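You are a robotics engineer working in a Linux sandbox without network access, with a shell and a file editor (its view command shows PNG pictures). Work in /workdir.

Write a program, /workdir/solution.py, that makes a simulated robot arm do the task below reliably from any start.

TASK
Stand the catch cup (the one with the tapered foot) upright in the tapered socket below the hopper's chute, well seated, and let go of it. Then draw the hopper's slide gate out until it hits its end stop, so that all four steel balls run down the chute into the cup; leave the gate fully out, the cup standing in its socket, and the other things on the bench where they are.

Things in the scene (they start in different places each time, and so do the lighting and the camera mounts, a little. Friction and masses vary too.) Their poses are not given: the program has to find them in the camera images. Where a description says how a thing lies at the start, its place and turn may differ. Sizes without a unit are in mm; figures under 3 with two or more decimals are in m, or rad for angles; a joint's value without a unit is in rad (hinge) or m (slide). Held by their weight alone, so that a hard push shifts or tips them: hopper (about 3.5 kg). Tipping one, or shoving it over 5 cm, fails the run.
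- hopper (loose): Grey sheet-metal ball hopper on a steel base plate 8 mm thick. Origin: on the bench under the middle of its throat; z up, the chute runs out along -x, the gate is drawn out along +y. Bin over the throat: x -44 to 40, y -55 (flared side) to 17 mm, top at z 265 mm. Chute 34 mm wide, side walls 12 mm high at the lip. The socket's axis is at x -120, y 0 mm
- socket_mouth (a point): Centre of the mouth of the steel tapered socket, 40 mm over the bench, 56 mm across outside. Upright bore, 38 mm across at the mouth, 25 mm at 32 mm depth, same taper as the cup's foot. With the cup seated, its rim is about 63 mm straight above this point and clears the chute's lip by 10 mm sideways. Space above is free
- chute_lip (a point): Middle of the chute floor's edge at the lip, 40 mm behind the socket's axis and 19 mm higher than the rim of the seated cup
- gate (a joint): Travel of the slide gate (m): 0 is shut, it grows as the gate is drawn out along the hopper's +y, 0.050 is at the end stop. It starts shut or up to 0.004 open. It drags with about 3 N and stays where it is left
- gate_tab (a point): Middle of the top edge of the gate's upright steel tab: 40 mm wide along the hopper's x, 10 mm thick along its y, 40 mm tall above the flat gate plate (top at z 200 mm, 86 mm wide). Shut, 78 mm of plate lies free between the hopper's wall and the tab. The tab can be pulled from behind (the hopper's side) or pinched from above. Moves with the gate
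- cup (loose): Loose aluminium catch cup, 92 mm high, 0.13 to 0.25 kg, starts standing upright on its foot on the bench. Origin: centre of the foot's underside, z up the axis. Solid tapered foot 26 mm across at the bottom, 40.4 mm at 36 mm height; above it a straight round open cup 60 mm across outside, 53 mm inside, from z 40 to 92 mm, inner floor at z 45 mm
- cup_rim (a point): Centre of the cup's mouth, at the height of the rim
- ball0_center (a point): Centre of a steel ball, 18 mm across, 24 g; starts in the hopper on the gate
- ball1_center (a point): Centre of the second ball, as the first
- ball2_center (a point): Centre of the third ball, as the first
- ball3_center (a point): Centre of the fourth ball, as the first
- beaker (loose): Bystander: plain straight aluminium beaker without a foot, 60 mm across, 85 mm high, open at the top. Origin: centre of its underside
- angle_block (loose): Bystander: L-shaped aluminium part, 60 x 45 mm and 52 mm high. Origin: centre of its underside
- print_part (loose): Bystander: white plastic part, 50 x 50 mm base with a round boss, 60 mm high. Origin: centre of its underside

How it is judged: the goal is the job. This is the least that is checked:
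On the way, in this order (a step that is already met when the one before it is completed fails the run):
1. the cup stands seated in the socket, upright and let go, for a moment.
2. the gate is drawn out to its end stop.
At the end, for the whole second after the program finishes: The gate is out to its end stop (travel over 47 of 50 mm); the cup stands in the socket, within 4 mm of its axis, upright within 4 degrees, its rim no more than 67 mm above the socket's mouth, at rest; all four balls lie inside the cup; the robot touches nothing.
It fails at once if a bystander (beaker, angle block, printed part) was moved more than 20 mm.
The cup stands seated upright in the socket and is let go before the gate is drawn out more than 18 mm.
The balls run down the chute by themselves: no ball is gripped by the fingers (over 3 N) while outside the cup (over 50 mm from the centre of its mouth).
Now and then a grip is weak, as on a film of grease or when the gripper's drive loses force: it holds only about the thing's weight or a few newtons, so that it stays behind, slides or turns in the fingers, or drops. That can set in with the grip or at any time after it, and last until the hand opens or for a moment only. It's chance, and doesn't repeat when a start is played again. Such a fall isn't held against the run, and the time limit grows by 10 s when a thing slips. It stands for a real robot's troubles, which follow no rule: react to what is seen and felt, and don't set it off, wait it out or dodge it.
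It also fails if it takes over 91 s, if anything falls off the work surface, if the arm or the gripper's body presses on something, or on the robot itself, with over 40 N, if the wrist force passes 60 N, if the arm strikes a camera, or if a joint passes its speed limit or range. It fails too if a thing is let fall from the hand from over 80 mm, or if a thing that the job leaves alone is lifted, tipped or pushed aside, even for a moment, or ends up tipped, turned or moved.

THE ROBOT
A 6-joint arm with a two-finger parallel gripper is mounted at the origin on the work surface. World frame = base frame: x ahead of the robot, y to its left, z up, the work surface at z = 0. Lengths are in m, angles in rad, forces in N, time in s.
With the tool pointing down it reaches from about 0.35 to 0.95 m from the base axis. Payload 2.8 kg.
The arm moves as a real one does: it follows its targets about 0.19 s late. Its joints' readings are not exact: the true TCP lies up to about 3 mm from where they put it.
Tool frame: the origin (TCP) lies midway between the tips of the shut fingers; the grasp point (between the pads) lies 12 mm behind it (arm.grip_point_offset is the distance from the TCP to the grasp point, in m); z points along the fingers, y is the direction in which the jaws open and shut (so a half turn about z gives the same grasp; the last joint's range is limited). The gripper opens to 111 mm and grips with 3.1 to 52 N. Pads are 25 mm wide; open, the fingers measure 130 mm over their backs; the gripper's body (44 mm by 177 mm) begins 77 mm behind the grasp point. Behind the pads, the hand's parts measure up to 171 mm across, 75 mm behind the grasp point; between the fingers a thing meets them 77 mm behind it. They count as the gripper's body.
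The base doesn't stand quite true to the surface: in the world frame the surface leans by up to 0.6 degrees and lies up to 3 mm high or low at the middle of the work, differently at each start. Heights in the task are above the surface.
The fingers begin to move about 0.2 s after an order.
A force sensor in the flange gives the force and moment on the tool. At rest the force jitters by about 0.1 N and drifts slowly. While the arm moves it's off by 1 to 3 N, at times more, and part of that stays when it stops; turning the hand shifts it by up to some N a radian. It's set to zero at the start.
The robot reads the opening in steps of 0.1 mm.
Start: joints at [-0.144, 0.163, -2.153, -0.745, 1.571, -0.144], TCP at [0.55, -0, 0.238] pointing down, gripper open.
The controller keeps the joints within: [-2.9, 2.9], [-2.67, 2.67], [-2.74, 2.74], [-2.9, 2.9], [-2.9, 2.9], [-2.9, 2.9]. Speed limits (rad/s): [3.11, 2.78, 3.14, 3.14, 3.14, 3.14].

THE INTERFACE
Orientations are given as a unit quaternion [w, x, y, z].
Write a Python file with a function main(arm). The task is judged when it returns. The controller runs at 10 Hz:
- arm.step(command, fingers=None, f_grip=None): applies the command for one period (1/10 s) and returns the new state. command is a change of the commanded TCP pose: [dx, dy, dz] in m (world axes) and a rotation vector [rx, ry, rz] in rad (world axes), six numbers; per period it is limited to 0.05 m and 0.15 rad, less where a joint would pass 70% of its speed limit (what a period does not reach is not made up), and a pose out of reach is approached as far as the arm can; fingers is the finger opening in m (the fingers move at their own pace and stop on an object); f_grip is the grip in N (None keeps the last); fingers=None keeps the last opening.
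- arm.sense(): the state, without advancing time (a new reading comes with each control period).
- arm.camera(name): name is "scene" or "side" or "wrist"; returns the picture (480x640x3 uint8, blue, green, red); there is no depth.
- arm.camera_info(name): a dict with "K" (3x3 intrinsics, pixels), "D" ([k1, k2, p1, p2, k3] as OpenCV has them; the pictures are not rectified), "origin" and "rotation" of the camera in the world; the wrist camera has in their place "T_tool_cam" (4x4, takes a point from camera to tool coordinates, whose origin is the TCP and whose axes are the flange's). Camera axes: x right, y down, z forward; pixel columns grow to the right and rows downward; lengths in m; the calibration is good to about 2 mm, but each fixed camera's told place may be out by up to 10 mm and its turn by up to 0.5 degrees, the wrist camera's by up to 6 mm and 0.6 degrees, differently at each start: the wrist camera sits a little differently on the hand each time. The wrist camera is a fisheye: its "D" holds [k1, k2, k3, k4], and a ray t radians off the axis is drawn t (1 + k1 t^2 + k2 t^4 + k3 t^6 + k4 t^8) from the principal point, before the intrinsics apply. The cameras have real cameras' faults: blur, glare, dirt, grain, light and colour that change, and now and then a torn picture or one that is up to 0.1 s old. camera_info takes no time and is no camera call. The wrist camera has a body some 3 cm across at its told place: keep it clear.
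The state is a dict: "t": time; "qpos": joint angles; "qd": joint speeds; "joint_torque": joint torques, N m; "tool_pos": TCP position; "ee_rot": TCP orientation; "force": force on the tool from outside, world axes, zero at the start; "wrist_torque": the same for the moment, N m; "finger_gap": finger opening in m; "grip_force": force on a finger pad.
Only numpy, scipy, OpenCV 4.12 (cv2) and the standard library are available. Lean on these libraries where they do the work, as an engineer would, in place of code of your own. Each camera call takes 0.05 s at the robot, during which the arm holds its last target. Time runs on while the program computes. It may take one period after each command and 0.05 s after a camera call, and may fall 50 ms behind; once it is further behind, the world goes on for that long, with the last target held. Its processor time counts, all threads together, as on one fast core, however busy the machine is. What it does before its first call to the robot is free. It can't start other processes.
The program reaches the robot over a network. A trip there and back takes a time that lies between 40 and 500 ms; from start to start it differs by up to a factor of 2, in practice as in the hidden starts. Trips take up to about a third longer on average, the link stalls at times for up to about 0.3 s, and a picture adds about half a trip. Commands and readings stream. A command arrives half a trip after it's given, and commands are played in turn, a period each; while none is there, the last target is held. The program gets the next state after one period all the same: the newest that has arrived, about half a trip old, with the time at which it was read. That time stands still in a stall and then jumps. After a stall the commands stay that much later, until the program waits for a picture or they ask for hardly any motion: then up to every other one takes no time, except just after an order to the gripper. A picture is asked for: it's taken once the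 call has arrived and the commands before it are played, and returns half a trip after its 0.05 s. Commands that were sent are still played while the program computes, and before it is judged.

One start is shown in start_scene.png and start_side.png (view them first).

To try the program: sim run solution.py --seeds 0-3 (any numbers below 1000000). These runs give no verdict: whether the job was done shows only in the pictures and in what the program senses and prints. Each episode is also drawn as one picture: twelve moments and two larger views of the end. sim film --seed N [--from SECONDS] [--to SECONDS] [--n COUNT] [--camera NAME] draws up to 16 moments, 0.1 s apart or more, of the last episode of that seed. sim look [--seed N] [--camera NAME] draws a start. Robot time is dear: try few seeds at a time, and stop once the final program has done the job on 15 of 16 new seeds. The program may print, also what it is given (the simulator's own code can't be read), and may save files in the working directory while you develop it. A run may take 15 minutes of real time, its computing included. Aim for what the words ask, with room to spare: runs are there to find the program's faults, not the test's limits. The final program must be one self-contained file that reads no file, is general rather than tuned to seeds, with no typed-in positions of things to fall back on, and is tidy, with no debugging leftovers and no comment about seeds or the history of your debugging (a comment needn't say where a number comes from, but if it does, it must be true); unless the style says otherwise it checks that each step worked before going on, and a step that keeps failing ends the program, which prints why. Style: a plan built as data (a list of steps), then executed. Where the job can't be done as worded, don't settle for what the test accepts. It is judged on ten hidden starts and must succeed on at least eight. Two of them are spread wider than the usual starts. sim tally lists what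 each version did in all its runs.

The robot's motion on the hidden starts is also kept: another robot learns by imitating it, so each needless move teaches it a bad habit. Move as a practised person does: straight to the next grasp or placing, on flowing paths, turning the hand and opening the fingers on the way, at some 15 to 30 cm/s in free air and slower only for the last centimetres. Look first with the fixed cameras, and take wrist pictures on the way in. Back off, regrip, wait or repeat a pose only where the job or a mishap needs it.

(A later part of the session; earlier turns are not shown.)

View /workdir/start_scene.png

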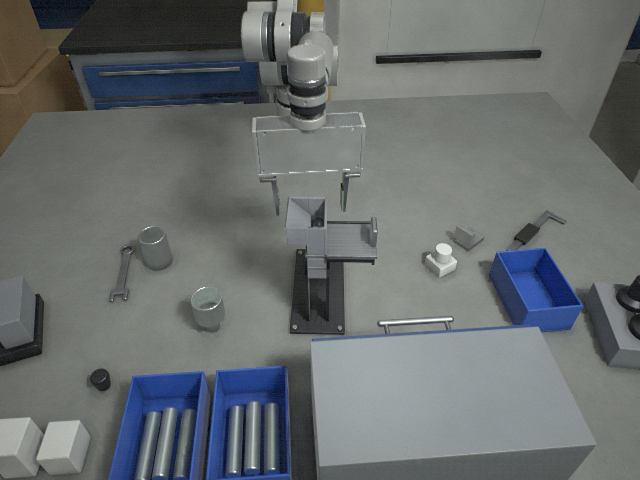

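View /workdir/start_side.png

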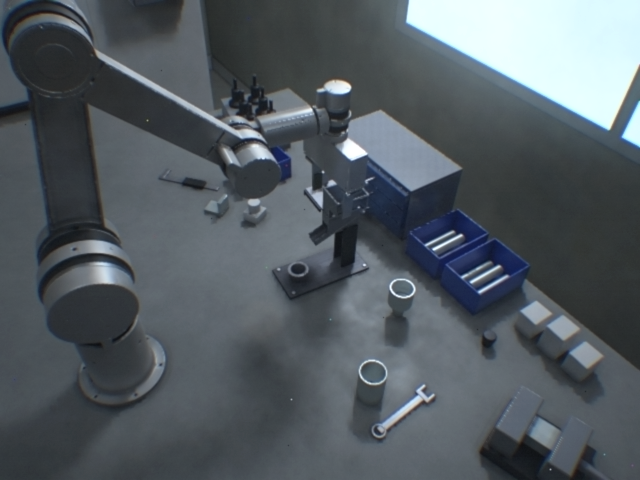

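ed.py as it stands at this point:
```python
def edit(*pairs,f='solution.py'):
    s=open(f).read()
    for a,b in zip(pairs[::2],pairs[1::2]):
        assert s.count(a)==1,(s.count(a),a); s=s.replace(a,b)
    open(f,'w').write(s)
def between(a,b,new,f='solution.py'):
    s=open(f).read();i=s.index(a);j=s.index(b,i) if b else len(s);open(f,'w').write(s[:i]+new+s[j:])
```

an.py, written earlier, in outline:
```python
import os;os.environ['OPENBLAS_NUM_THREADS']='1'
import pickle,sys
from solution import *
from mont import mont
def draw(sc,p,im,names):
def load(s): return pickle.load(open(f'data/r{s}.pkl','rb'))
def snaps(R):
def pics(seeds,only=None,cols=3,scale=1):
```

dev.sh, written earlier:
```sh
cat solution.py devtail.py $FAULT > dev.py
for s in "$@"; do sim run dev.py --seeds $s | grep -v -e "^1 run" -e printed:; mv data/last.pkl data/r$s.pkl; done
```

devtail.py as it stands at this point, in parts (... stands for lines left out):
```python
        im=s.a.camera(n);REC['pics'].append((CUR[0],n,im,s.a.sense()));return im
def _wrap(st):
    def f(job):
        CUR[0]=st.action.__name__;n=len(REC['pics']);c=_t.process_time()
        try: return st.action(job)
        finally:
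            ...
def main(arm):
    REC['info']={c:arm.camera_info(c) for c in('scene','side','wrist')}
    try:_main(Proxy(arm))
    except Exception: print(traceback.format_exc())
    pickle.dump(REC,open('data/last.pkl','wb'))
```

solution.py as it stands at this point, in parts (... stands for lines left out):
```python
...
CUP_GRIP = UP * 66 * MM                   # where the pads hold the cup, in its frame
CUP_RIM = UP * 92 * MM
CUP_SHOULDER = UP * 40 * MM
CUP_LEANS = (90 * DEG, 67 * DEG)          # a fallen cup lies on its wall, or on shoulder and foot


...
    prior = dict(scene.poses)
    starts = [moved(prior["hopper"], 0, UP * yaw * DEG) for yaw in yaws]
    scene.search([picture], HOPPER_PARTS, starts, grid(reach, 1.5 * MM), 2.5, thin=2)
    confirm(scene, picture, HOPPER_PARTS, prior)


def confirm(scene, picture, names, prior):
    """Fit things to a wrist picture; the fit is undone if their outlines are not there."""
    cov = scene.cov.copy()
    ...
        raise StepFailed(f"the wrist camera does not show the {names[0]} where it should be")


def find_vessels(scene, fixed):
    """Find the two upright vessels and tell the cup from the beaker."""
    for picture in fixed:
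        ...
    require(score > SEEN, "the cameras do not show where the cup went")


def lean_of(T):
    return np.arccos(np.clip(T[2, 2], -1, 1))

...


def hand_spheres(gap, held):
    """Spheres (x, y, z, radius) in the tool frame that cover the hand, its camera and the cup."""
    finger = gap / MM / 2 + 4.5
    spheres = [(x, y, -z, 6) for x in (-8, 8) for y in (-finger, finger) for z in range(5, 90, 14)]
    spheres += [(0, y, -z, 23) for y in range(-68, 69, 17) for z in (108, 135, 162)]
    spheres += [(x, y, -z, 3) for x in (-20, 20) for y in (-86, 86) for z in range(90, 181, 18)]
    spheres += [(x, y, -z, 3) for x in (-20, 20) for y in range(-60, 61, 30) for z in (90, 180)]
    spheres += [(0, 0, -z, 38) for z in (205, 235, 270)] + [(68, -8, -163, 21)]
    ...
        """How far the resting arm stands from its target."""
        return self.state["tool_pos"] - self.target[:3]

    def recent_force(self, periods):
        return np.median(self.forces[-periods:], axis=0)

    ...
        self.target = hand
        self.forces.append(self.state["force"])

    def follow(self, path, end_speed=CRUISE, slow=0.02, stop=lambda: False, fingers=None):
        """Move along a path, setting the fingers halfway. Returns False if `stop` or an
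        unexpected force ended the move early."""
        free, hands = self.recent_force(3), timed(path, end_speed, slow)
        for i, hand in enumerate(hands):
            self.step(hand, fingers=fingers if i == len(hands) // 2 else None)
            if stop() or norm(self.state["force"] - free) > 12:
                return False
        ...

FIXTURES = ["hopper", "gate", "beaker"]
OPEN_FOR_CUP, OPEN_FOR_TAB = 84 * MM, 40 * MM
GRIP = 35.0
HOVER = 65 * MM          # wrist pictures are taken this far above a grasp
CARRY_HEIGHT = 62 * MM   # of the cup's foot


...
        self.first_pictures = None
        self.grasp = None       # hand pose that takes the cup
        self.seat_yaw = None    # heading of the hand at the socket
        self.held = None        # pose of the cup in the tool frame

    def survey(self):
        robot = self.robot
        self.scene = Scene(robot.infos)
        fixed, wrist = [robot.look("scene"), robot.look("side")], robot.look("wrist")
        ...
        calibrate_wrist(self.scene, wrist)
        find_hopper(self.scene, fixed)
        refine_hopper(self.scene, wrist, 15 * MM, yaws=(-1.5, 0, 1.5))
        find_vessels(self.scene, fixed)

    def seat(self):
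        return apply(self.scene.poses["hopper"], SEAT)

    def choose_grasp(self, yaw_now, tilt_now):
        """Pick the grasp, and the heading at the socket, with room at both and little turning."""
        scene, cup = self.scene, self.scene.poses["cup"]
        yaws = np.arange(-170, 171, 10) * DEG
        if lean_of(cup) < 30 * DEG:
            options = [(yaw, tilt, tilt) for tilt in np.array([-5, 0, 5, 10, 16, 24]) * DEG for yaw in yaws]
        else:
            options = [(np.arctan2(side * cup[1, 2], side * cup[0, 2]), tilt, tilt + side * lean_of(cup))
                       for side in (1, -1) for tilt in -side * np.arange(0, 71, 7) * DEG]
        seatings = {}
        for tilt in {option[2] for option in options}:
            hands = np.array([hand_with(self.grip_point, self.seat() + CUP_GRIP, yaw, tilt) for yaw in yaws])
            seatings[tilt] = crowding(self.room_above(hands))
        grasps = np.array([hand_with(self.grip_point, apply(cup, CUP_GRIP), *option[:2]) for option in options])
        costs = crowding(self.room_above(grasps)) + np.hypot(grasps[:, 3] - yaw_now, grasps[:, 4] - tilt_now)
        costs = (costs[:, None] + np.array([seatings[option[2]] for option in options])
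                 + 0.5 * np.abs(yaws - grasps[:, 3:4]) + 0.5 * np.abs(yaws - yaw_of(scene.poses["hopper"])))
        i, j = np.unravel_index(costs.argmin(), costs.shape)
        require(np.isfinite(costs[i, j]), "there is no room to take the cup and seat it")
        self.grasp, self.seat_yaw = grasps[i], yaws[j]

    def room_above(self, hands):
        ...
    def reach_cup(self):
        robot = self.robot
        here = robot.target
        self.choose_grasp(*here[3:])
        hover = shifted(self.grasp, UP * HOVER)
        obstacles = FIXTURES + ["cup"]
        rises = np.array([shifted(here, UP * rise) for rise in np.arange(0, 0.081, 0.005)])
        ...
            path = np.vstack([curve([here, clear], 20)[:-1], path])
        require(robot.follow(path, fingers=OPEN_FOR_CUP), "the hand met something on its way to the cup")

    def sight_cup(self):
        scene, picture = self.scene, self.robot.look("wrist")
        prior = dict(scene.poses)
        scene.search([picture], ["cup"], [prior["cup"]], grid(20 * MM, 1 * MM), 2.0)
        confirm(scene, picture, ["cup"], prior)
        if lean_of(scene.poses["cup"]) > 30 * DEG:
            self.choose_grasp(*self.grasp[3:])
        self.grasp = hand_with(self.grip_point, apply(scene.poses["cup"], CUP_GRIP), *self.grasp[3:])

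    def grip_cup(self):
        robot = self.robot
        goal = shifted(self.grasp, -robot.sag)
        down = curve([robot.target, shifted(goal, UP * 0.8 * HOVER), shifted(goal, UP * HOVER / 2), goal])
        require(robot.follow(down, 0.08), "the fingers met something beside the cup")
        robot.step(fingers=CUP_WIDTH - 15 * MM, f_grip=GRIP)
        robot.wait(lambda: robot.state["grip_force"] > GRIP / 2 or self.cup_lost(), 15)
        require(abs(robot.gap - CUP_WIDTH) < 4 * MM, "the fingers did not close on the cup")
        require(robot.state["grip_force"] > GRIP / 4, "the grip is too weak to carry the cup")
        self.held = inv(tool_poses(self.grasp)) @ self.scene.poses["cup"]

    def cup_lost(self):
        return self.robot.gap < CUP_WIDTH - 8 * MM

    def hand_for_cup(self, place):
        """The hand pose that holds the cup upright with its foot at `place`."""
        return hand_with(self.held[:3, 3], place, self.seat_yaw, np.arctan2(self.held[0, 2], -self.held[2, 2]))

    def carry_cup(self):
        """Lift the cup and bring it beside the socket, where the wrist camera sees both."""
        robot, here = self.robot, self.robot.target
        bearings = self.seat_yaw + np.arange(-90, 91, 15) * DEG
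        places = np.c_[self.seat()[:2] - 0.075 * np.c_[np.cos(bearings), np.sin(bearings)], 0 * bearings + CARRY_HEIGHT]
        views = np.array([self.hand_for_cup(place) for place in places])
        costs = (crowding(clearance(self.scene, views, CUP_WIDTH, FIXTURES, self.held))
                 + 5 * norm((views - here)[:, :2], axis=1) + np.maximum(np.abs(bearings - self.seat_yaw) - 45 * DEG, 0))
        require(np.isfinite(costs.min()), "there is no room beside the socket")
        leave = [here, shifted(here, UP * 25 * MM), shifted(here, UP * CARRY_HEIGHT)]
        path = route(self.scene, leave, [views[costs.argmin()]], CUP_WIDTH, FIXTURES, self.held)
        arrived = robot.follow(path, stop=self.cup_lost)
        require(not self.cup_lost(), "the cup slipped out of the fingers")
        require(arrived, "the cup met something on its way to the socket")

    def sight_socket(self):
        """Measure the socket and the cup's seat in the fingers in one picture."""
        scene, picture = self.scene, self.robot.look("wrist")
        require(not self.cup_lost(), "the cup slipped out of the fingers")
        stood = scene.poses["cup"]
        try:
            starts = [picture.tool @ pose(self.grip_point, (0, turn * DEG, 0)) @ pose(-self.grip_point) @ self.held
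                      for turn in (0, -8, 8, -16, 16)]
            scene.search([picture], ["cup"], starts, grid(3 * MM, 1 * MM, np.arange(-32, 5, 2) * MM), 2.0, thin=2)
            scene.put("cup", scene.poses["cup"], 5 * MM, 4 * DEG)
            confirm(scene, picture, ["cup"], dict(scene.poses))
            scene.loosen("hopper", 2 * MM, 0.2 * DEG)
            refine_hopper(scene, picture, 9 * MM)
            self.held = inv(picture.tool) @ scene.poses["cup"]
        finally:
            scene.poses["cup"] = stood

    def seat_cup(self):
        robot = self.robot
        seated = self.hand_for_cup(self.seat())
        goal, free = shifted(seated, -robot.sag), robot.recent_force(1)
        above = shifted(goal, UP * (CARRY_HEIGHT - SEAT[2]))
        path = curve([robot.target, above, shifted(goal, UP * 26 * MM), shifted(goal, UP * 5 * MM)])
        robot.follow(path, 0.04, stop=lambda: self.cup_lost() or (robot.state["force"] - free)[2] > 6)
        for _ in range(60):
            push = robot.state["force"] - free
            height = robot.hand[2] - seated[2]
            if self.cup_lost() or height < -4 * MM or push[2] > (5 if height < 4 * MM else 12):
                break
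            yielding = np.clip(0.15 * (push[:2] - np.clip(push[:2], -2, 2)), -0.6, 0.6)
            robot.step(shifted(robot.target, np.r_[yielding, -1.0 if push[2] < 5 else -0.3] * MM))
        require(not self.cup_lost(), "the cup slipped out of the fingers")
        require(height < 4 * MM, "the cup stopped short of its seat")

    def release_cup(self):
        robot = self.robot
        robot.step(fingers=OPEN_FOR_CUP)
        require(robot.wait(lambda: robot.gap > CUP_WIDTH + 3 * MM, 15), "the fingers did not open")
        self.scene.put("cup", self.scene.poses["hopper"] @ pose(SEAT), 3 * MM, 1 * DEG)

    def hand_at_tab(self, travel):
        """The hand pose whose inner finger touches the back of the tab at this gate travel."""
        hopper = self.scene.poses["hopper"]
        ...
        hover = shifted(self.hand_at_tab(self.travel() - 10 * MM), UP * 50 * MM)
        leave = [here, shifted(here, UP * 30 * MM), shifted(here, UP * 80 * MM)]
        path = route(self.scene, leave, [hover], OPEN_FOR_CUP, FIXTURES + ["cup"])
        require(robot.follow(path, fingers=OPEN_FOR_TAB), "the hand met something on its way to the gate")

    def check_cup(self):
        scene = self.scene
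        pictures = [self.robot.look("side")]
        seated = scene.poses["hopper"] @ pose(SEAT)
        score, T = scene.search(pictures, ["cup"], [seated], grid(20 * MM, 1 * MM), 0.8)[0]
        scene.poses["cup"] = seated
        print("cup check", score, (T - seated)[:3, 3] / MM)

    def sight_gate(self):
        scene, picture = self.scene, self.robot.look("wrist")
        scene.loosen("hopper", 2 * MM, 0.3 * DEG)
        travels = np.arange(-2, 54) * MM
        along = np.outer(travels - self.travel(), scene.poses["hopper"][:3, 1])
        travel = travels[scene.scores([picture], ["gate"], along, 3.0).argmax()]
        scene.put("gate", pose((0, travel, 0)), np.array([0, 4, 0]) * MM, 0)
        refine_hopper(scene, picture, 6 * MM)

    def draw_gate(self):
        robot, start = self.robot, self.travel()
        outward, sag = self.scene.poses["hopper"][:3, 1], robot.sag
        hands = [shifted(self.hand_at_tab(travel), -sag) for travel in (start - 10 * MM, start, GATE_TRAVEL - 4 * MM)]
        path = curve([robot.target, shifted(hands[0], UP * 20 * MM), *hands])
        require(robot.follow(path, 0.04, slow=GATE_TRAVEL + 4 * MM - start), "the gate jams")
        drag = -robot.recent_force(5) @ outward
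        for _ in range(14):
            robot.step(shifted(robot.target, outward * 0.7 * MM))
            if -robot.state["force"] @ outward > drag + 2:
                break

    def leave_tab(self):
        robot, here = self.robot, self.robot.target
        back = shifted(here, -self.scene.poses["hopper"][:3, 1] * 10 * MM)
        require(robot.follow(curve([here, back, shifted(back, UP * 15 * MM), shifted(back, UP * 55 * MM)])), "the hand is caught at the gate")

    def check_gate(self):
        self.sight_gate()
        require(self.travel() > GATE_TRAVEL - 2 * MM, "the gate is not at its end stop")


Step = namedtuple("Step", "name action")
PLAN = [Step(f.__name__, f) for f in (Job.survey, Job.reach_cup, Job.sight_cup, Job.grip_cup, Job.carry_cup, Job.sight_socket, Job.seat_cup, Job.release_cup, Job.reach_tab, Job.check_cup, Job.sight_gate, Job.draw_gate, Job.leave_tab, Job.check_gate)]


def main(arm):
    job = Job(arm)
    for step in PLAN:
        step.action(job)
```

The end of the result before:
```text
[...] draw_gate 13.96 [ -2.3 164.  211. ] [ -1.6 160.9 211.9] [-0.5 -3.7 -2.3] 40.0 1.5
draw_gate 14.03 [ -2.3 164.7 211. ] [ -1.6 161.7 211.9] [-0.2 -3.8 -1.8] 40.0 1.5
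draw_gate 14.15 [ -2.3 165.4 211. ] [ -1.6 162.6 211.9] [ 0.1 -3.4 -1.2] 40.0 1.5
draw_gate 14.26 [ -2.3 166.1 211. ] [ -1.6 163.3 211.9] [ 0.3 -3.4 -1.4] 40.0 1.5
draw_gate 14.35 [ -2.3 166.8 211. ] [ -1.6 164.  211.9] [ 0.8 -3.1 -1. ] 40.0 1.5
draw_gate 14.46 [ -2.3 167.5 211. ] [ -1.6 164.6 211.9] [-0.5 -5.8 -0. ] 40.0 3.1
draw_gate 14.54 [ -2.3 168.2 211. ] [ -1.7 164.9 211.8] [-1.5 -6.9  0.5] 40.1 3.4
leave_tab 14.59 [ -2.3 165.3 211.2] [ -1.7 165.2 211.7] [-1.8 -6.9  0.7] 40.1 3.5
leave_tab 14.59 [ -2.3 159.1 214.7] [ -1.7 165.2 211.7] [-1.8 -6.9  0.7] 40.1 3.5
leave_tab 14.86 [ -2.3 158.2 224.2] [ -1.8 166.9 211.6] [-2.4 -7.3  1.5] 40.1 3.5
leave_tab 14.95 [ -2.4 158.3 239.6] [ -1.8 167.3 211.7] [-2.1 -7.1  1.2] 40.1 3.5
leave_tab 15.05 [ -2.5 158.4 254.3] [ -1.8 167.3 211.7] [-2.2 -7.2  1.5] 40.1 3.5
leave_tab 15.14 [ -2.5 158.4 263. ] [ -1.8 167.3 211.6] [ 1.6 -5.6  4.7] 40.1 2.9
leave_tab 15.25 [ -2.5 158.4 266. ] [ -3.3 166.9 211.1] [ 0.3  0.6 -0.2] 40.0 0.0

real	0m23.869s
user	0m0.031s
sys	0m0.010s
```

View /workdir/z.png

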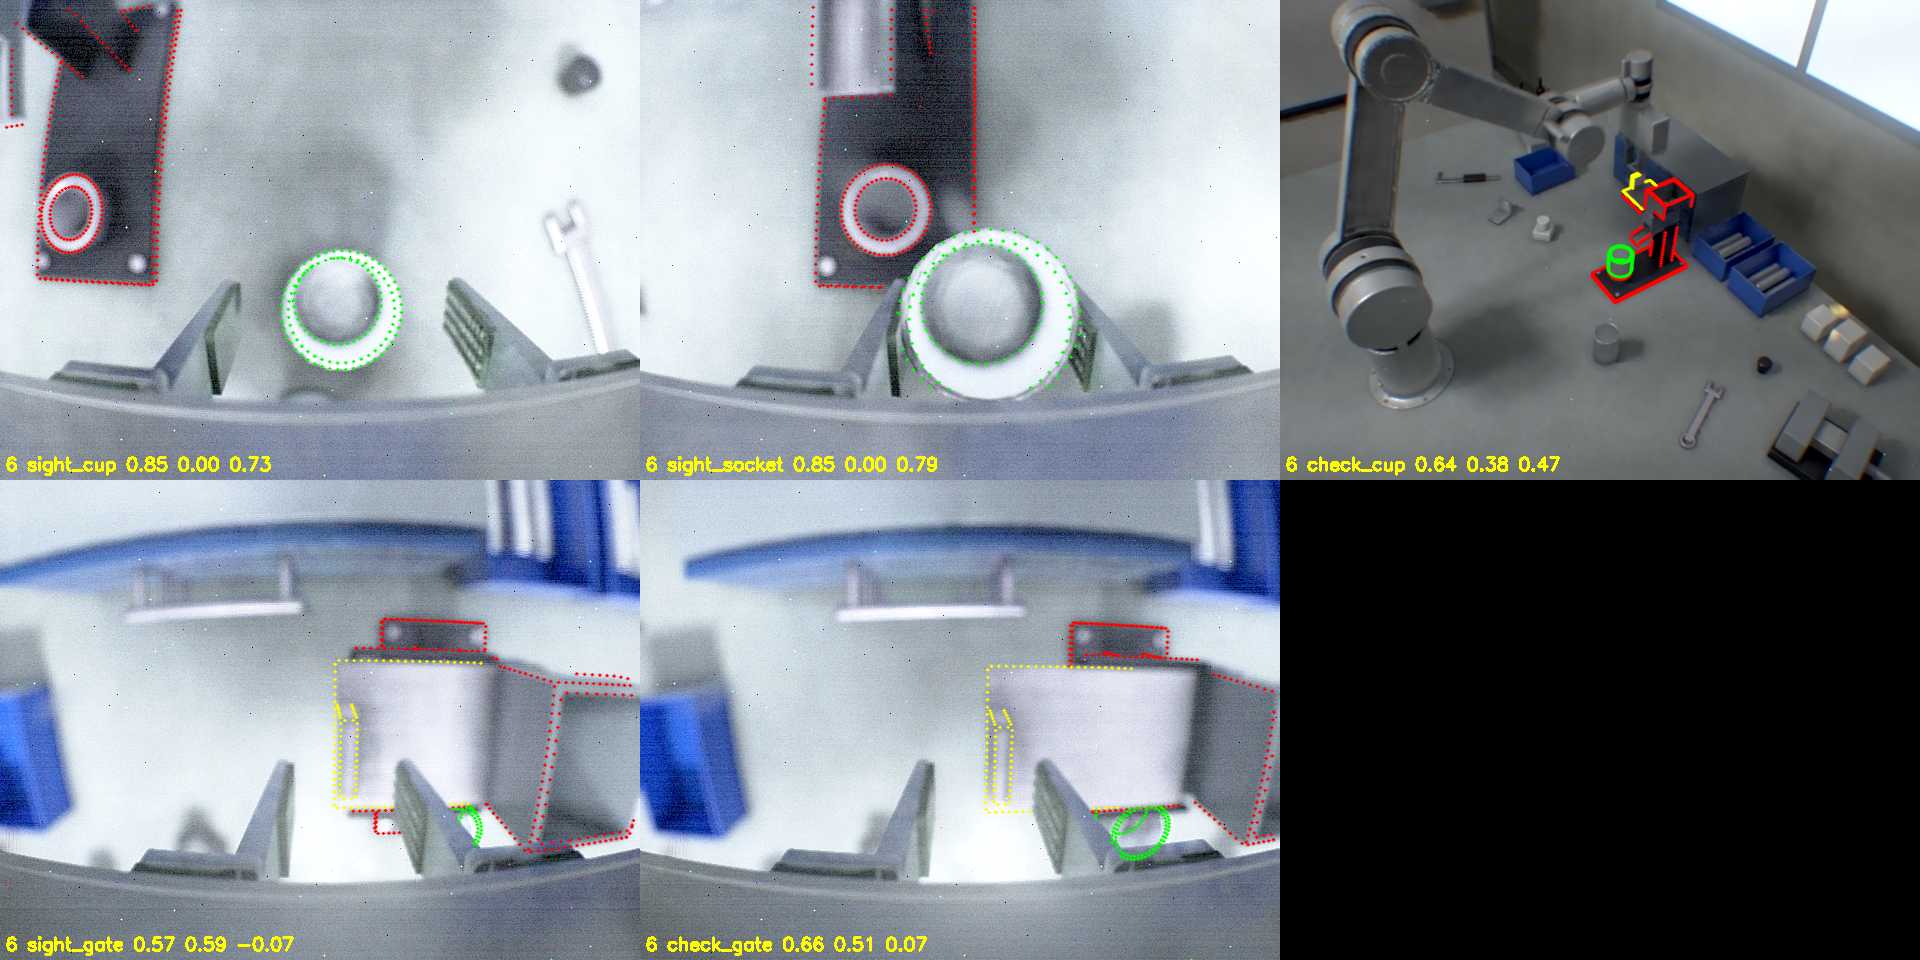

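View /workdir/pics/film_27_6.png

```bash
cd /workdir; python3 - <<'E'
from ed import *
between("    @property\n    def sag","    def recent_force","")
edit("stop=lambda: False, fingers=None):","stop=lambda: False, **gripper):","self.step(hand, fingers=fingers if i == len(hands) // 2 else None)","self.step(hand, **(gripper if i == len(hands) // 2 else {}))",
"GRIP = 35.0\n","GRIP = 35.0\nSOFT_GRIP = 3.1          # lets the finger give way at the gate's end stop\n",
"""in the tool frame

    def survey""","""in the tool frame
        self.cup_known = False  # the cup has not been touched since it was last seen
        self.cup_seated = False

    def survey""",
"""        find_vessels(self.scene, fixed)
""","""        find_vessels(self.scene, fixed)
        self.cup_known = True

    def find_cup(self):
        \"\"\"After a mishap: let go, lift the hand out of the way and look for the cup.\"\"\"
        robot, scene = self.robot, self.scene
        self.open_fingers()
        here = robot.target
        if here[2] < LOOKOUT - 5 * MM:
            rises = np.array([shifted(here, UP * rise) for rise in np.linspace(0, LOOKOUT - here[2], 12)])
            room = clearance(scene, rises, robot.gap, FIXTURES)
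            top = np.cumprod(room >= min(room[0], LEAST_ROOM)).sum() - 1
            robot.follow(curve([here, rises[max(top, 1)]]))
        pictures = [robot.look(camera) for camera in ("scene", "side", "wrist")]
        find_lost_cup(scene, pictures, self.first_pictures, here[:3])
        cup = scene.poses["cup"]
        self.cup_known = True
        self.cup_seated = norm(cup[:3, 3] - self.seat()) < 7 * MM and lean_of(cup) < 10 * DEG

    def open_fingers(self):
        robot = self.robot
        if robot.gap < OPEN_FOR_CUP - 2 * MM:
            robot.step(fingers=OPEN_FOR_CUP, f_grip=GRIP)
            require(robot.wait(lambda: robot.gap > CUP_WIDTH + 3 * MM, 20), "the fingers did not open")
""")
between("    def sight_cup","    def cup_lost",'''    def sight_cup(self):
        """Correct the cup's pose with the wrist camera, or with the fixed ones if it is dazzled."""
        robot, scene = self.robot, self.scene
        try:
            refine_cup(scene, [robot.look("wrist")])
        except StepFailed:
            refine_cup(scene, [robot.look("scene"), robot.look("side")])
        if lean_of(scene.poses["cup"]) > FALLEN:
            self.choose_grasp(*self.grasp[3:])
            require(norm((self.grasp - robot.target)[3:]) < 30 * DEG, "the cup has turned")
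        self.grasp = hand_with(self.grip_point, apply(scene.poses["cup"], CUP_GRIP), *self.grasp[3:])

    def straddle_cup(self):
        down = curve([self.robot.target, *[shifted(self.grasp, UP * HOVER * share) for share in (0.8, 0.5, 0)]])
        require(self.robot.follow(down, 0.08), "the fingers met something beside the cup")

    def grip_cup(self):
        robot = self.robot
        for _ in range(2):
            self.open_fingers()
            robot.step(fingers=CUP_WIDTH - 15 * MM, f_grip=GRIP)
            if robot.wait(lambda: robot.state["grip_force"] > GRIP / 2 or self.cup_lost(), 15):
                break
        require(abs(robot.gap - CUP_WIDTH) < 5 * MM, "the fingers did not close on the cup")
        require(robot.state["grip_force"] > GRIP / 4, "the grip is too weak to carry the cup")
        self.held = inv(tool_poses(self.grasp)) @ self.scene.poses["cup"]

''')
edit("        if lean_of(cup) < 30 * DEG:","        if lean_of(cup) < FALLEN:","CUP_LEANS = (","FALLEN = 30 * DEG\nCUP_LEANS = (",
"""        self.choose_grasp(*here[3:])
""","""        self.cup_known = False
        self.choose_grasp(*here[3:])
""","the cup has not been touched since it was last seen","the hand has not gone for the cup since it was last found",
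"""        bearings = self.seat_yaw""","""        require(self.holds_cup(), "the cup is not in the fingers")
        bearings = self.seat_yaw""",
"""    def hand_for_cup(""","""    def holds_cup(self):
        return abs(self.robot.gap - CUP_WIDTH) < 5 * MM

    def hand_for_cup(""","require(abs(robot.gap - CUP_WIDTH) < 5 * MM,","require(self.holds_cup(),",
"confirm(scene, picture, HOPPER_PARTS, prior)\n","""confirm(scene, [picture], HOPPER_PARTS, prior)


def refine_cup(scene, pictures):
    prior = dict(scene.poses)
    scene.search(pictures, ["cup"], [prior["cup"]], grid(20 * MM, 1 * MM), 1.5)
    confirm(scene, pictures, ["cup"], prior)
""")
between("def confirm","def find_vessels",'''def confirm(scene, pictures, names, prior):
    """Fit things to pictures; the fit is undone if their outlines are not there."""
    cov = scene.cov.copy()
    scene.fit([(picture, name) for picture in pictures for name in names], prior)
    if scene.scores(pictures, names)[0] < SEEN:
        scene.poses, scene.cov = prior, cov
        raise StepFailed(f"the {pictures[0].camera} camera does not show the {names[0]} where it should be")


''')
between("    def sight_socket","    def hand_at_tab",'''    def sight_socket(self):
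        """Measure, in one picture, the socket and how the cup sits in the fingers."""
        scene, picture = self.scene, self.robot.look("wrist")
        require(self.holds_cup(), "the cup slipped out of the fingers")
        stood = scene.poses["cup"]
        self.held = inv(picture.tool) @ find_held_cup(scene, picture, self.held, self.grip_point)
        try:
            scene.loosen("hopper", 2 * MM, 0.2 * DEG)
            refine_hopper(scene, picture, 9 * MM)
        finally:
            scene.poses["cup"] = stood

    def seat_cup(self):
        """Lower the foot into the taper, giving way to side forces, until the socket carries it."""
        robot, here = self.robot, self.robot.target
        seated, free = self.hand_for_cup(self.seat()), robot.recent_force(1)
        above = shifted(seated, UP * (CARRY_HEIGHT - SEAT[2]))
        lift = [shifted(here, UP * (above - here)[2])] if (above - here)[2] > 5 * MM else []
        path = curve([here, *lift, above, shifted(seated, UP * 28 * MM), shifted(seated, UP * 1.5 * MM)])
        robot.follow(path, 0.045, 0.025, stop=lambda: self.cup_lost() or (robot.state["force"] - free)[2] > 6)
        for _ in range(40):
            push, height = robot.state["force"] - free, robot.hand[2] - seated[2]
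            if self.cup_lost() or height < -4 * MM or (push[2] > 4 and height < 2.5 * MM) or norm(push) > 15:
                break
            yielding = np.clip(0.1 * (push[:2] - np.clip(push[:2], -2, 2)), -0.5, 0.5) * MM
            sinking = np.clip(robot.hand[2] - 3 * MM - robot.target[2], -0.8 * MM, 0)
            robot.step(shifted(robot.target, np.r_[yielding, sinking]))
        require(self.holds_cup(), "the cup slipped out of the fingers")
        require(height < 4 * MM, "the cup stopped short of its seat")

    def release_cup(self):
        self.open_fingers()
        self.scene.put("cup", self.scene.poses["hopper"] @ pose(SEAT), 3 * MM, 1 * DEG)

''')
edit("def lean_of(T):",'''def find_held_cup(scene, picture, held, pivot):
    """The gripped cup's pose: it may have slid down or swung about the pads. If the picture
    does not show it, it is taken to sit as before."""
    starts = [picture.tool @ pose(pivot, (0, swing * DEG, 0)) @ pose(-pivot) @ held for swing in (0, -8, 8, -18, 18)]
    scene.search([picture], ["cup"], starts, grid(4.5 * MM, 1.5 * MM, np.arange(-33, 13, 3) * MM), 2.0, thin=2)
    scene.put("cup", scene.poses["cup"], 5 * MM, 4 * DEG)
    try:
        confirm(scene, [picture], ["cup"], dict(scene.poses))
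    except StepFailed:
        scene.poses["cup"] = starts[0]
    return scene.poses["cup"]


def lean_of(T):''',"require(robot.follow(path, fingers=OPEN_FOR_TAB), \"the hand met something on its way to the gate\")",
"arrived = robot.follow(path, fingers=OPEN_FOR_TAB, f_grip=SOFT_GRIP)\n        require(arrived, \"the hand met something on its way to the gate\")")
between("    def check_cup",None,'''    def check_cup(self):
        """The seated cup must show about as well as the hopper beside it."""
        scene, pictures = self.scene, [self.robot.look("side")]
        cup, hopper = (scene.scores(pictures, [name], grid(5 * MM, 1 * MM), 0.8).max() for name in ("cup", "hopper"))
        require(hopper < SEEN or cup > 0.35 * hopper, "the cup does not stand in the socket")

    def sight_gate(self):
        scene, picture = self.scene, self.robot.look("wrist")
        scene.loosen("hopper", 2 * MM, 0.3 * DEG)
        refine_hopper(scene, picture, 7.5 * MM)

    def felt_travel(self):
        """The gate's travel, given that the inner finger lies against the tab."""
        pad = apply(inv(self.scene.poses["hopper"]) @ self.robot.tool, (0, self.robot.gap / 2, 0))
        return pad[1] - TAB_BACK[1]

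    def draw_gate(self):
        """Hook a finger behind the tab, pull until its pad feels the end stop, and lift off."""
        robot, start = self.robot, self.travel()
        outward = self.scene.poses["hopper"][:3, 1]
        loads = []

        def blocked():
            loads.append(robot.state["grip_force"])
            dragging = [load for load in loads if load > 0.4]
            stiffer = len(dragging) > 3 and loads[-1] > np.median(dragging) + 0.9
            return stiffer or robot.gap > OPEN_FOR_TAB + 1.5 * MM

        def at_stop():
            return blocked() and self.felt_travel() > GATE_TRAVEL - 4 * MM

        nearly_out = GATE_TRAVEL - 2 * MM
        hands = [self.hand_at_tab(min(travel, nearly_out)) for travel in (start - 10 * MM, start - 2 * MM, nearly_out)]
        path = curve([robot.target, shifted(hands[0], UP * 20 * MM), *hands])
        if robot.follow(path, 0.05, GATE_TRAVEL + 4 * MM - start, stop=at_stop):
            for _ in range(14):
                if at_stop():
                    break
                robot.step(shifted(robot.target, outward * 0.6 * MM))
        stopped = robot.wait(at_stop, 5)
        travel = GATE_TRAVEL if stopped else np.clip(self.felt_travel(), start, GATE_TRAVEL)
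        self.scene.put("gate", pose((0, travel, 0)), np.array([0, 2, 0]) * MM, 0)
        back = shifted(robot.target, -outward * 12 * MM)
        freed = robot.follow(curve([robot.target, back, shifted(back, UP * 15 * MM), shifted(back, UP * 55 * MM)]))
        require(stopped, "the finger did not feel the gate's end stop")
        require(freed, "the hand is caught at the gate")

    def check_gate(self):
        self.sight_gate()
        require(self.travel() > GATE_TRAVEL - 2.5 * MM, "the gate is not fully out")


# ---------------------------------------------------------------- the plan

Step = namedtuple("Step", "name action on_failure needed", defaults=[lambda job: True])
TRIES = 4


def cup_astray(job):
    return not job.cup_known


def cup_to_place(job):
    return not job.cup_seated


PLAN = [
    Step("survey", Job.survey, "survey"),
    Step("find cup", Job.find_cup, "find cup", cup_astray),
    Step("reach cup", Job.reach_cup, "find cup", cup_to_place),
    Step("sight cup", Job.sight_cup, "find cup", cup_to_place),
    Step("straddle cup", Job.straddle_cup, "find cup", cup_to_place),
    Step("grip cup", Job.grip_cup, "find cup", cup_to_place),
    Step("carry cup", Job.carry_cup, "find cup", cup_to_place),
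    Step("sight socket", Job.sight_socket, "carry cup", cup_to_place),
    Step("seat cup", Job.seat_cup, "carry cup", cup_to_place),
    Step("release cup", Job.release_cup, "release cup", cup_to_place),
    Step("reach tab", Job.reach_tab, "reach tab"),
    Step("check cup", Job.check_cup, "find cup"),
    Step("sight gate", Job.sight_gate, "sight gate"),
    Step("draw gate", Job.draw_gate, "sight gate"),
    Step("check gate", Job.check_gate, "sight gate"),
]


def main(arm):
    job, failures = Job(arm), Counter()
    position = {step.name: i for i, step in enumerate(PLAN)}
    i = 0
    while i < len(PLAN):
        step = PLAN[i]
        try:
            if step.needed(job):
                step.action(job)
            i += 1
        except StepFailed as why:
            failures[step.name] += 1
            if failures[step.name] == TRIES:
                print(f"Giving up: '{step.name}' failed {TRIES} times, last because {why}.")
                return
            print(f"'{step.name}' failed: {why}. Going on from '{step.on_failure}'.")
            i = position[step.on_failure]
    print("Done: the cup is seated and the gate is out at its end stop.")
''')
edit("""        leave = [here, shifted(here, UP * 25 * MM), shifted(here, UP * CARRY_HEIGHT)]
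        path = route(self.scene, leave, [views[costs.argmin()]], CUP_WIDTH, FIXTURES, self.held)
""","""        view = views[costs.argmin()]
        leave = [shifted(here, UP * max(view[2] - here[2], 0) * share) for share in (0, 0.45, 1)]
        path = route(self.scene, leave, [view], CUP_WIDTH, FIXTURES, self.held)
""")
edit("""    except Exception: print(traceback.format_exc())
""","""    except Exception: print(traceback.format_exc())
    try:
        j=JOB[0];r=j.robot;CUR[0]='audit';print('end t %.1f'%r.state['t']);H=j.scene.poses['hopper']
        if r.target[2]>.25:
            r.look('side');g=np.r_[apply(H,(-.17,0,.2)),yaw_of(H),0]
            if norm(g[:2])<.41:g[:2]*=.41/norm(g[:2]);g[2]=.28
            r.follow(route(j.scene,[r.target],[g],.04,FIXTURES+['cup']),fingers=.11,f_grip=20);r.wait(lambda:False,4);r.look('wrist')
    except Exception: print(traceback.format_exc())
""","CUR=['']","CUR=[''];JOB=[0]","n=len(REC['pics']);","n=len(REC['pics']);JOB[0]=job;",f='devtail.py')
E
cat >> an.py <<'E'
def audit(seeds,cols=6):
    o=[]
    for s in seeds:
        R=load(s);st,c,im,state=R['pics'][-1];sc=Scene(R['info']);sc.poses=dict(R['snaps'][-1][1]);sc.cov=R['snaps'][-1][3];p=Picture(c,im,R['info'][c],state);x=''
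        if st=='audit':
            try:
                sc.loosen('hopper',.002,.005);refine_hopper(sc,p,.006);sc.put('cup',sc.poses['hopper']@pose(SEAT),.005,.05);refine_cup(sc,[p]);T=inv(sc.poses['hopper'])@sc.poses['cup'];x=f"rim-mouth {apply(T,CUP_RIM)/MM-(-120,0,40)} lean {lean_of(T)/DEG:.1f}"
            except StepFailed as e:x=str(e)
        g=[l[3] for l in R['log'] if l[0]=='draw_gate'];f=[l[3]['force'] for l in R['log'] if l[0] in('seat_cup','release_cup')]
        if g:print(s,x,'pad max %.1f drag %.1f gap max %.1f'%(max(a['grip_force'] for a in g),np.median([a['grip_force'] for a in g if a['grip_force']>.4]),max(a['finger_gap'] for a in g)/MM),'seat F',np.abs(f).max(0))
        u=p.project(apply(inv(sc.world(c,p))@sc.poses['cup'],CUP_GRIP));im=cv2.getRectSubPix(im,(106,106),tuple(map(float,u)));im=cv2.resize(cv2.normalize(cv2.medianBlur(im,3),None,0,255,cv2.NORM_MINMAX),None,fx=3,fy=3,interpolation=cv2.INTER_CUBIC);cv2.putText(im,str(s),(5,25),0,.8,(0,255,255),2);o.append(im)
    mont(o,min(cols,len(o)),'z2.png')
E
bash dev.sh 18 2; python3 -c "
from an import *
audit([18,2]);pics([18,2],cols=5,scale=.6);trace(18,['seat_cup','release_cup','draw_gate'])"
```

View /workdir/z.png

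View /workdir/z2.png

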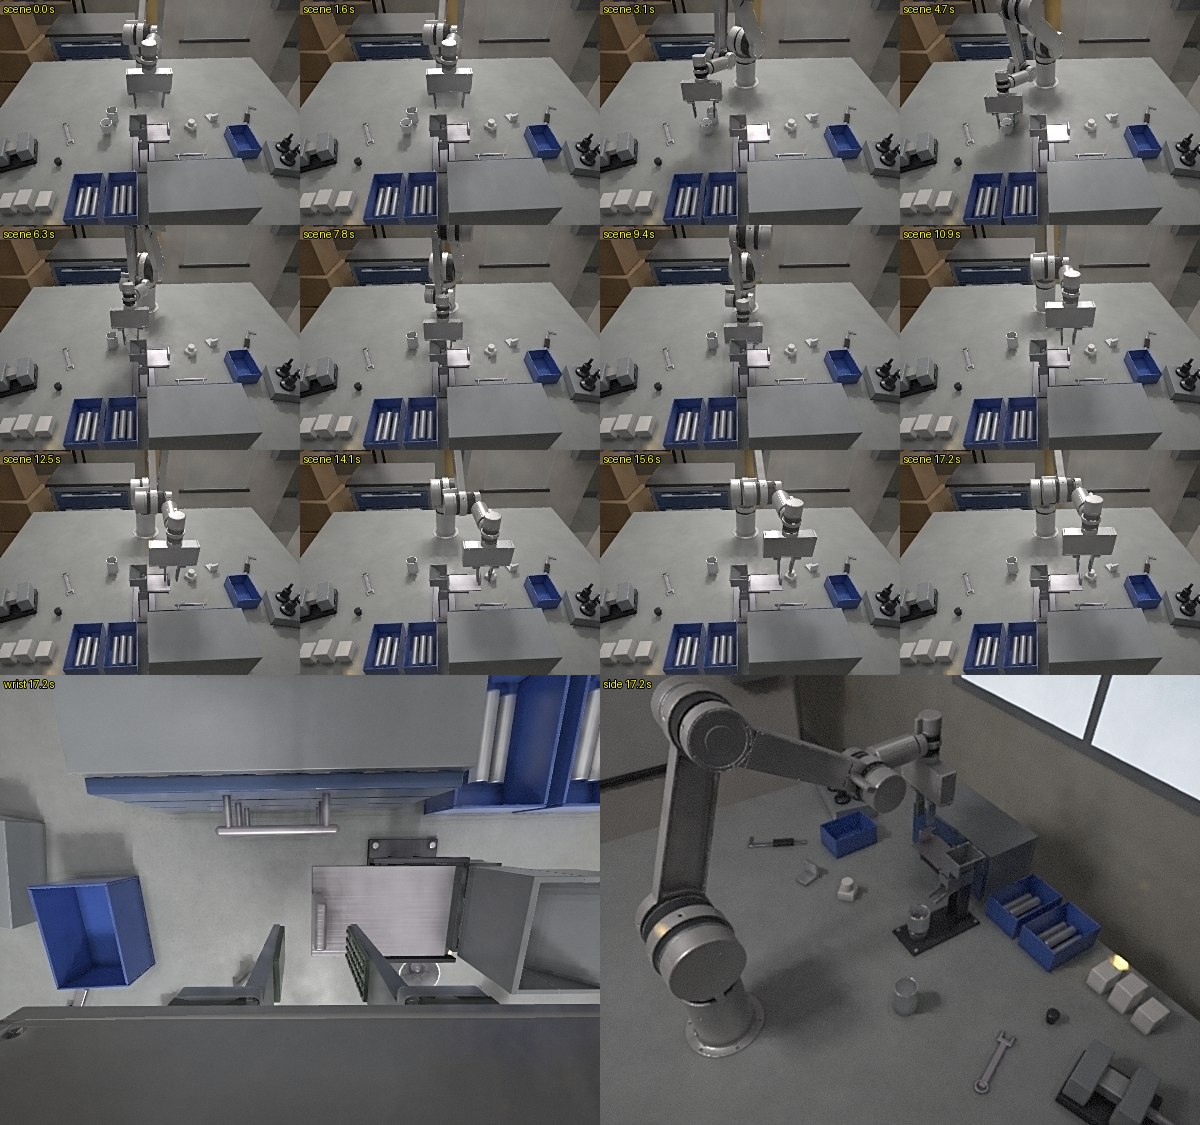

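```text
seed 18: ran (19.43 s, 0.97 s of it while the program computed)
  peaks (forces smoothed over 0.04 s; joint_speed as a share of its limit): {'wrist_N': 19.19, 'joint_speed': 0.32}
    0.6 survey qd 0.002 hop [546.5 -58.1   0.3] [  0.1   0.1 -12.1] gate 1.9 cup [ 378. -186.    0.] 0
    3.5 reach_cup [0. 0.] 20
    4.0 sight_cup qd 0.134 hop [546.5 -58.1   0.2] [  0.1   0.1 -12.1] gate 1.9 cup [ 377.9 -187.9    0.5] 0
    5.4 grip_cup  held [-0.   0.  54.5] [ 0. -0.]
    7.0 sight_socket qd 0.031 hop [548.8 -57.1   0.6] [  0.1   0.  -12.2] gate 1.8 cup [ 377.9 -187.9    0.5] 0 held [-0.9 -0.3 57.3] [-0.2 -0.2]
    9.8 seat_cup 
    'reach tab' failed: the hand met something on its way to the gate. Going on from 'reach tab'.
    12.1 check_cup qd 0.215 hop [548.8 -57.1   0.6] [  0.1   0.  -12.2] gate 1.8 cup [431.5 -31.8  11.6] 0
    12.5 sight_gate qd 0.009 hop [549.7 -57.    0.9] [  0.2  -0.4 -12.2] gate 1.7
    16.0 check_gate qd 0.023 hop [550.4 -57.9   1.9] [  0.3  -0.7 -12. ] gate 49.9
    Done: the cup is seated and the gate is out at its end stop.
    end t 16.0
seed 18 drawn, picture: /workdir/pics/film_28_18.png
seed 2: ran (21.87 s, 1.02 s of it while the program computed)
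  peaks (forces smoothed over 0.04 s; joint_speed as a share of its limit): {'wrist_N': 13.97, 'joint_speed': 0.49}
    0.7 survey qd 0.001 hop [590.9 -87.9   0.1] [  0.2  -0.1 -10.8] gate 1.5 cup [ 611. -200.    3.] 0
    4.0 reach_cup [50. 24.] -30
    4.5 sight_cup qd 0.026 hop [590.8 -87.9   0.3] [  0.2  -0.1 -10.8] gate 1.5 cup [ 607.9 -202.     1. ] 0
    6.0 grip_cup  held [-26.7   0.1  48.9] [23.2 -0.1]
    9.0 sight_socket qd 0.103 hop [590.1 -84.1  -0.2] [  0.2  -0.  -11.2] gate 1.7 cup [ 607.9 -202.     1. ] 0 held [-27.3  -0.1  53.4] [22.5  0. ]
    11.8 seat_cup 
    14.4 check_cup qd 0.292 hop [590.1 -84.1  -0.2] [  0.2  -0.  -11.2] gate 1.7 cup [472.3 -60.9  10.8] 0
    14.8 sight_gate qd 0.009 hop [590.8 -85.9  -0.6] [  0.3   0.  -11.6] gate 1.8
    18.2 check_gate qd 0.021 hop [590.  -87.6  -0.9] [  0.2   0.1 -11.6] gate 49.4
    Done: the cup is seated and the gate is out at its end stop.
    end t 18.2
seed 2 drawn, picture: /workdir/pics/film_29_2.png
18 rim-mouth [-1.  -0.2 63.1] lean 0.6 pad max 3.1 drag 1.7 gap max 42.6 seat F [ 9.3  5.5 18.1]
2 rim-mouth [-0.2  0.8 60.7] lean 0.4 pad max 3.1 drag 1.7 gap max 43.4 seat F [ 6.2  5.5 12.8]
seat_cup 7.19 [-138.   -71.4  116.1] [-138.   -75.3  117.8] [-0.3 -1.5 -1.5] 60.2 35.0
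seat_cup 7.29 [-135.7  -62.5  116.4] [-138.1  -74.8  117.4] [-0.6 -2.1 -1.6] 60.2 35.0
seat_cup 7.38 [-131.7  -47.5  116.7] [-138.2  -73.2  116.9] [-0.4 -2.4 -2.5] 60.2 35.0
seat_cup 7.48 [-126.9  -29.3  116.4] [-138.2  -67.8  116.6] [ 0.7 -1.8 -2.6] 60.2 35.0
seat_cup 7.58 [-122.9  -13.9  115. ] [-135.9  -57.5  116.9] [-0.5 -2.6 -2.7] 60.2 35.0
seat_cup 7.68 [-119.9   -2.7  111.9] [-131.3  -42.9  117.3] [ 0.3 -1.7 -1.7] 60.2 35.0
seat_cup 7.78 [-119.     0.5  106.6] [-127.3  -28.3  117. ] [-0.3 -1.2 -2.8] 60.2 35.0
seat_cup 7.88 [-119.     0.5   98.8] [-123.7  -14.   115.4] [ 0.9 -0.5 -1.6] 60.2 35.0
seat_cup 7.99 [-119.     0.5   93.7] [-122.7   -3.3  109.3] [ 0.  -0.8 -3.3] 60.2 35.0
seat_cup 8.08 [-119.     0.5   89.4] [-120.7   -0.3  104.6] [ 0.5 -0.7 -1.9] 60.2 35.0
seat_cup 8.18 [-119.     0.5   85.2] [-120.     0.2   97.8] [ 0.2  0.1 -2.2] 60.2 35.0
seat_cup 8.27 [-119.     0.5   81. ] [-119.2    0.2   93.3] [-0.2 -0.8 -2. ] 60.2 35.0
seat_cup 8.36 [-119.     0.5   76.7] [-118.1    0.2   90.1] [ 0.1 -1.5 -2.2] 60.2 35.0
seat_cup 8.47 [-119.     0.4   72.5] [-116.5    0.2   86.7] [-0.1 -1.5 -2.1] 60.2 35.0
seat_cup 8.57 [-119.     0.4   69.8] [-115.9   -0.1   83.2] [-3.8 -2.5  0.5] 60.2 35.0
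seat_cup 8.68 [-119.2    0.4   69.8] [-117.    -0.1   77.7] [-4.8 -4.1  0.1] 60.2 35.0
seat_cup 8.78 [-119.5    0.4   69.8] [-117.8   -0.2   73.6] [-3.7 -4.6 -0.5] 60.2 35.0
seat_cup 8.88 [-119.6    0.3   69.8] [-118.1   -0.2   70.8] [-2.5 -5.4 -0.7] 60.2 35.0
seat_cup 8.98 [-119.7    0.1   69. ] [-118.2   -0.1   70.3] [-1.4 -5.4 -2.1] 60.2 35.0
seat_cup 9.08 [-119.6   -0.    68.2] [-118.4   -0.1   70.5] [-0.5 -5.3 -1.9] 60.2 35.0
seat_cup 9.18 [-119.6   -0.2   67.5] [-118.4   -0.1   70.8] [-0.7 -4.6 -1.9] 60.2 35.0
seat_cup 9.28 [-119.6   -0.3   67.5] [-118.4   -0.1   70.5] [-0.8 -5.  -0.2] 60.2 35.0
seat_cup 9.38 [-119.6   -0.4   67.4] [-118.6   -0.1   69.4] [-0.5 -5.6 -0.3] 60.2 35.0
seat_cup 9.48 [-119.5   -0.6   66.6] [-118.9   -0.1   68.4] [-0.2 -4.8  0.2] 60.2 35.0
seat_cup 9.58 [-119.5   -0.7   65.8] [-118.9   -0.1   68.2] [-0.  -5.6  0.2] 60.2 35.0
seat_cup 9.68 [-119.4   -0.9   65.2] [-118.8   -0.1   68.1] [-0.8 -5.2  0.4] 60.2 35.0
seat_cup 9.78 [-119.4   -1.1   65.1] [-118.7   -0.2   67.6] [-2.1 -5.9  2.3] 60.2 35.0
release_cup 9.86 [-119.4   -1.1   65.1] [-118.7    0.2   67. ] [-4.  -5.7  7.2] 60.2 35.0
release_cup 9.98 [-119.4   -1.1   65.1] [-118.6    0.2   66.7] [-7.3 -5.7 17.2] 60.2 35.0
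release_cup 10.09 [-119.4   -1.1   65.1] [-118.5    0.2   66.7] [-8.3 -5.4 18.1] 60.2 35.0
release_cup 10.18 [-119.4   -1.1   65.1] [-118.7    1.1   66.4] [-0.1 -1.3  0.2] 65.2 0.0
draw_gate 12.59 [ -1.2 107.1 258.1] [ -0.9 107.  262.1] [-0.2  0.6 -0. ] 40.0 0.0
draw_gate 12.70 [ -1.5 107.  248.4] [ -0.8 107.  262. ] [-0.4  0.6 -0.3] 40.0 0.0
draw_gate 12.81 [ -1.8 106.8 234. ] [ -0.9 107.  260.6] [ 0.1 -0.5  0. ] 40.0 0.0
draw_gate 12.90 [ -2.  106.7 222.3] [  1.5 107.4 258.6] [ 1.9 -0.9  1.5] 40.0 0.0
draw_gate 13.00 [ -2.  107.9 213.9] [  1.2 107.4 248.2] [ 0.5 -1.   1.1] 40.0 0.0
draw_gate 13.09 [ -2.1 112.3 211.9] [  0.4 107.2 236.4] [-0.1  0.4  0.5] 40.0 0.0
draw_gate 13.20 [ -2.1 117.2 211.9] [  0.1 107.3 224.3] [ 1.   0.  -0.2] 40.0 0.0
draw_gate 13.28 [ -2.1 122.  211.9] [ -0.4 108.6 218. ] [ 0.1 -0.4  0.4] 40.0 0.0
draw_gate 13.36 [ -2.1 126.8 211.9] [ -1.  111.4 214.2] [-0.2 -0.3  0. ] 40.0 0.0
draw_gate 13.50 [ -2.1 131.6 211.9] [ -1.7 117.3 212.9] [ 3.8 -3.8  2.6] 40.0 1.8
draw_gate 13.60 [ -2.1 136.5 211.9] [ -3.  121.4 211.9] [ 2.4 -3.8  3.1] 40.0 1.7
draw_gate 13.70 [ -2.1 141.3 211.9] [ -3.7 126.1 211. ] [-3.  -3.7  1.6] 40.0 1.7
draw_gate 13.79 [ -2.1 146.1 211.9] [ -3.3 130.8 211.1] [-2.9 -3.3 -1.8] 40.0 1.7
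draw_gate 13.90 [ -2.1 151.  211.9] [ -2.1 136.3 211.8] [-1.6 -3.1 -2.2] 40.0 1.7
draw_gate 14.00 [ -2.1 155.8 211.9] [ -1.2 141.1 212.6] [-0.6 -3.7 -3.1] 40.0 1.7
draw_gate 14.10 [ -2.1 160.6 211.9] [ -1.2 145.8 212.7] [ 0.6 -5.2 -3. ] 40.0 1.7
draw_gate 14.20 [ -2.1 163.  211.9] [ -1.3 150.7 212.7] [ 1.2 -4.8 -3.2] 40.0 1.7
draw_gate 14.31 [ -2.1 163.6 211.9] [ -1.3 156.  212.7] [ 0.9 -4.1 -2.4] 40.0 1.7
draw_gate 14.41 [ -2.1 164.2 211.9] [ -1.3 160.1 212.8] [ 0.1 -3.6 -0.7] 40.0 1.6
draw_gate 14.49 [ -2.1 164.8 211.9] [ -1.3 162.2 212.8] [ 0.4 -3.4 -0.5] 40.0 1.5
draw_gate 14.60 [ -2.1 165.4 211.9] [ -1.3 163.4 212.8] [ 2.1 -2.8 -2. ] 40.0 1.5
draw_gate 14.70 [ -2.1 166.  211.9] [ -1.3 164.1 212.8] [ 1.3 -3.3 -1.9] 40.0 1.5
draw_gate 14.80 [ -2.1 166.6 211.9] [ -1.3 164.6 212.8] [ 0.8 -4.4 -1.7] 40.0 2.2
draw_gate 14.90 [ -2.1 167.2 211.9] [ -1.4 165.  212.7] [-0.7 -6.9  0.5] 40.3 3.1
draw_gate 14.97 [ -2.1 164.1 212. ] [ -1.4 165.4 212.7] [-0.9 -6.7  0.7] 41.2 3.1
draw_gate 15.08 [ -2.  156.7 215.1] [ -1.4 166.1 212.7] [-0.8 -6.8  1.5] 42.5 3.1
draw_gate 15.21 [ -2.  155.3 223.7] [ -1.4 166.2 212.7] [-1.1 -6.6  1.6] 42.6 3.1
draw_gate 15.31 [ -1.9 155.3 238.7] [ -1.6 165.9 212.5] [ 0.8 -3.6  3.3] 41.3 2.0
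draw_gate 15.40 [ -1.8 155.4 254.3] [ -3.5 163.6 212.9] [ 0.3 -0.9 -1.5] 40.2 0.0
draw_gate 15.49 [ -1.7 155.4 263.7] [ -4.8 160.2 219.7] [-0.9 -0.2 -0.8] 40.0 0.0
draw_gate 15.60 [ -1.7 155.4 266.9] [ -3.4 158.9 236.3] [ 0.4  0.4 -1. ] 40.0 0.0
```

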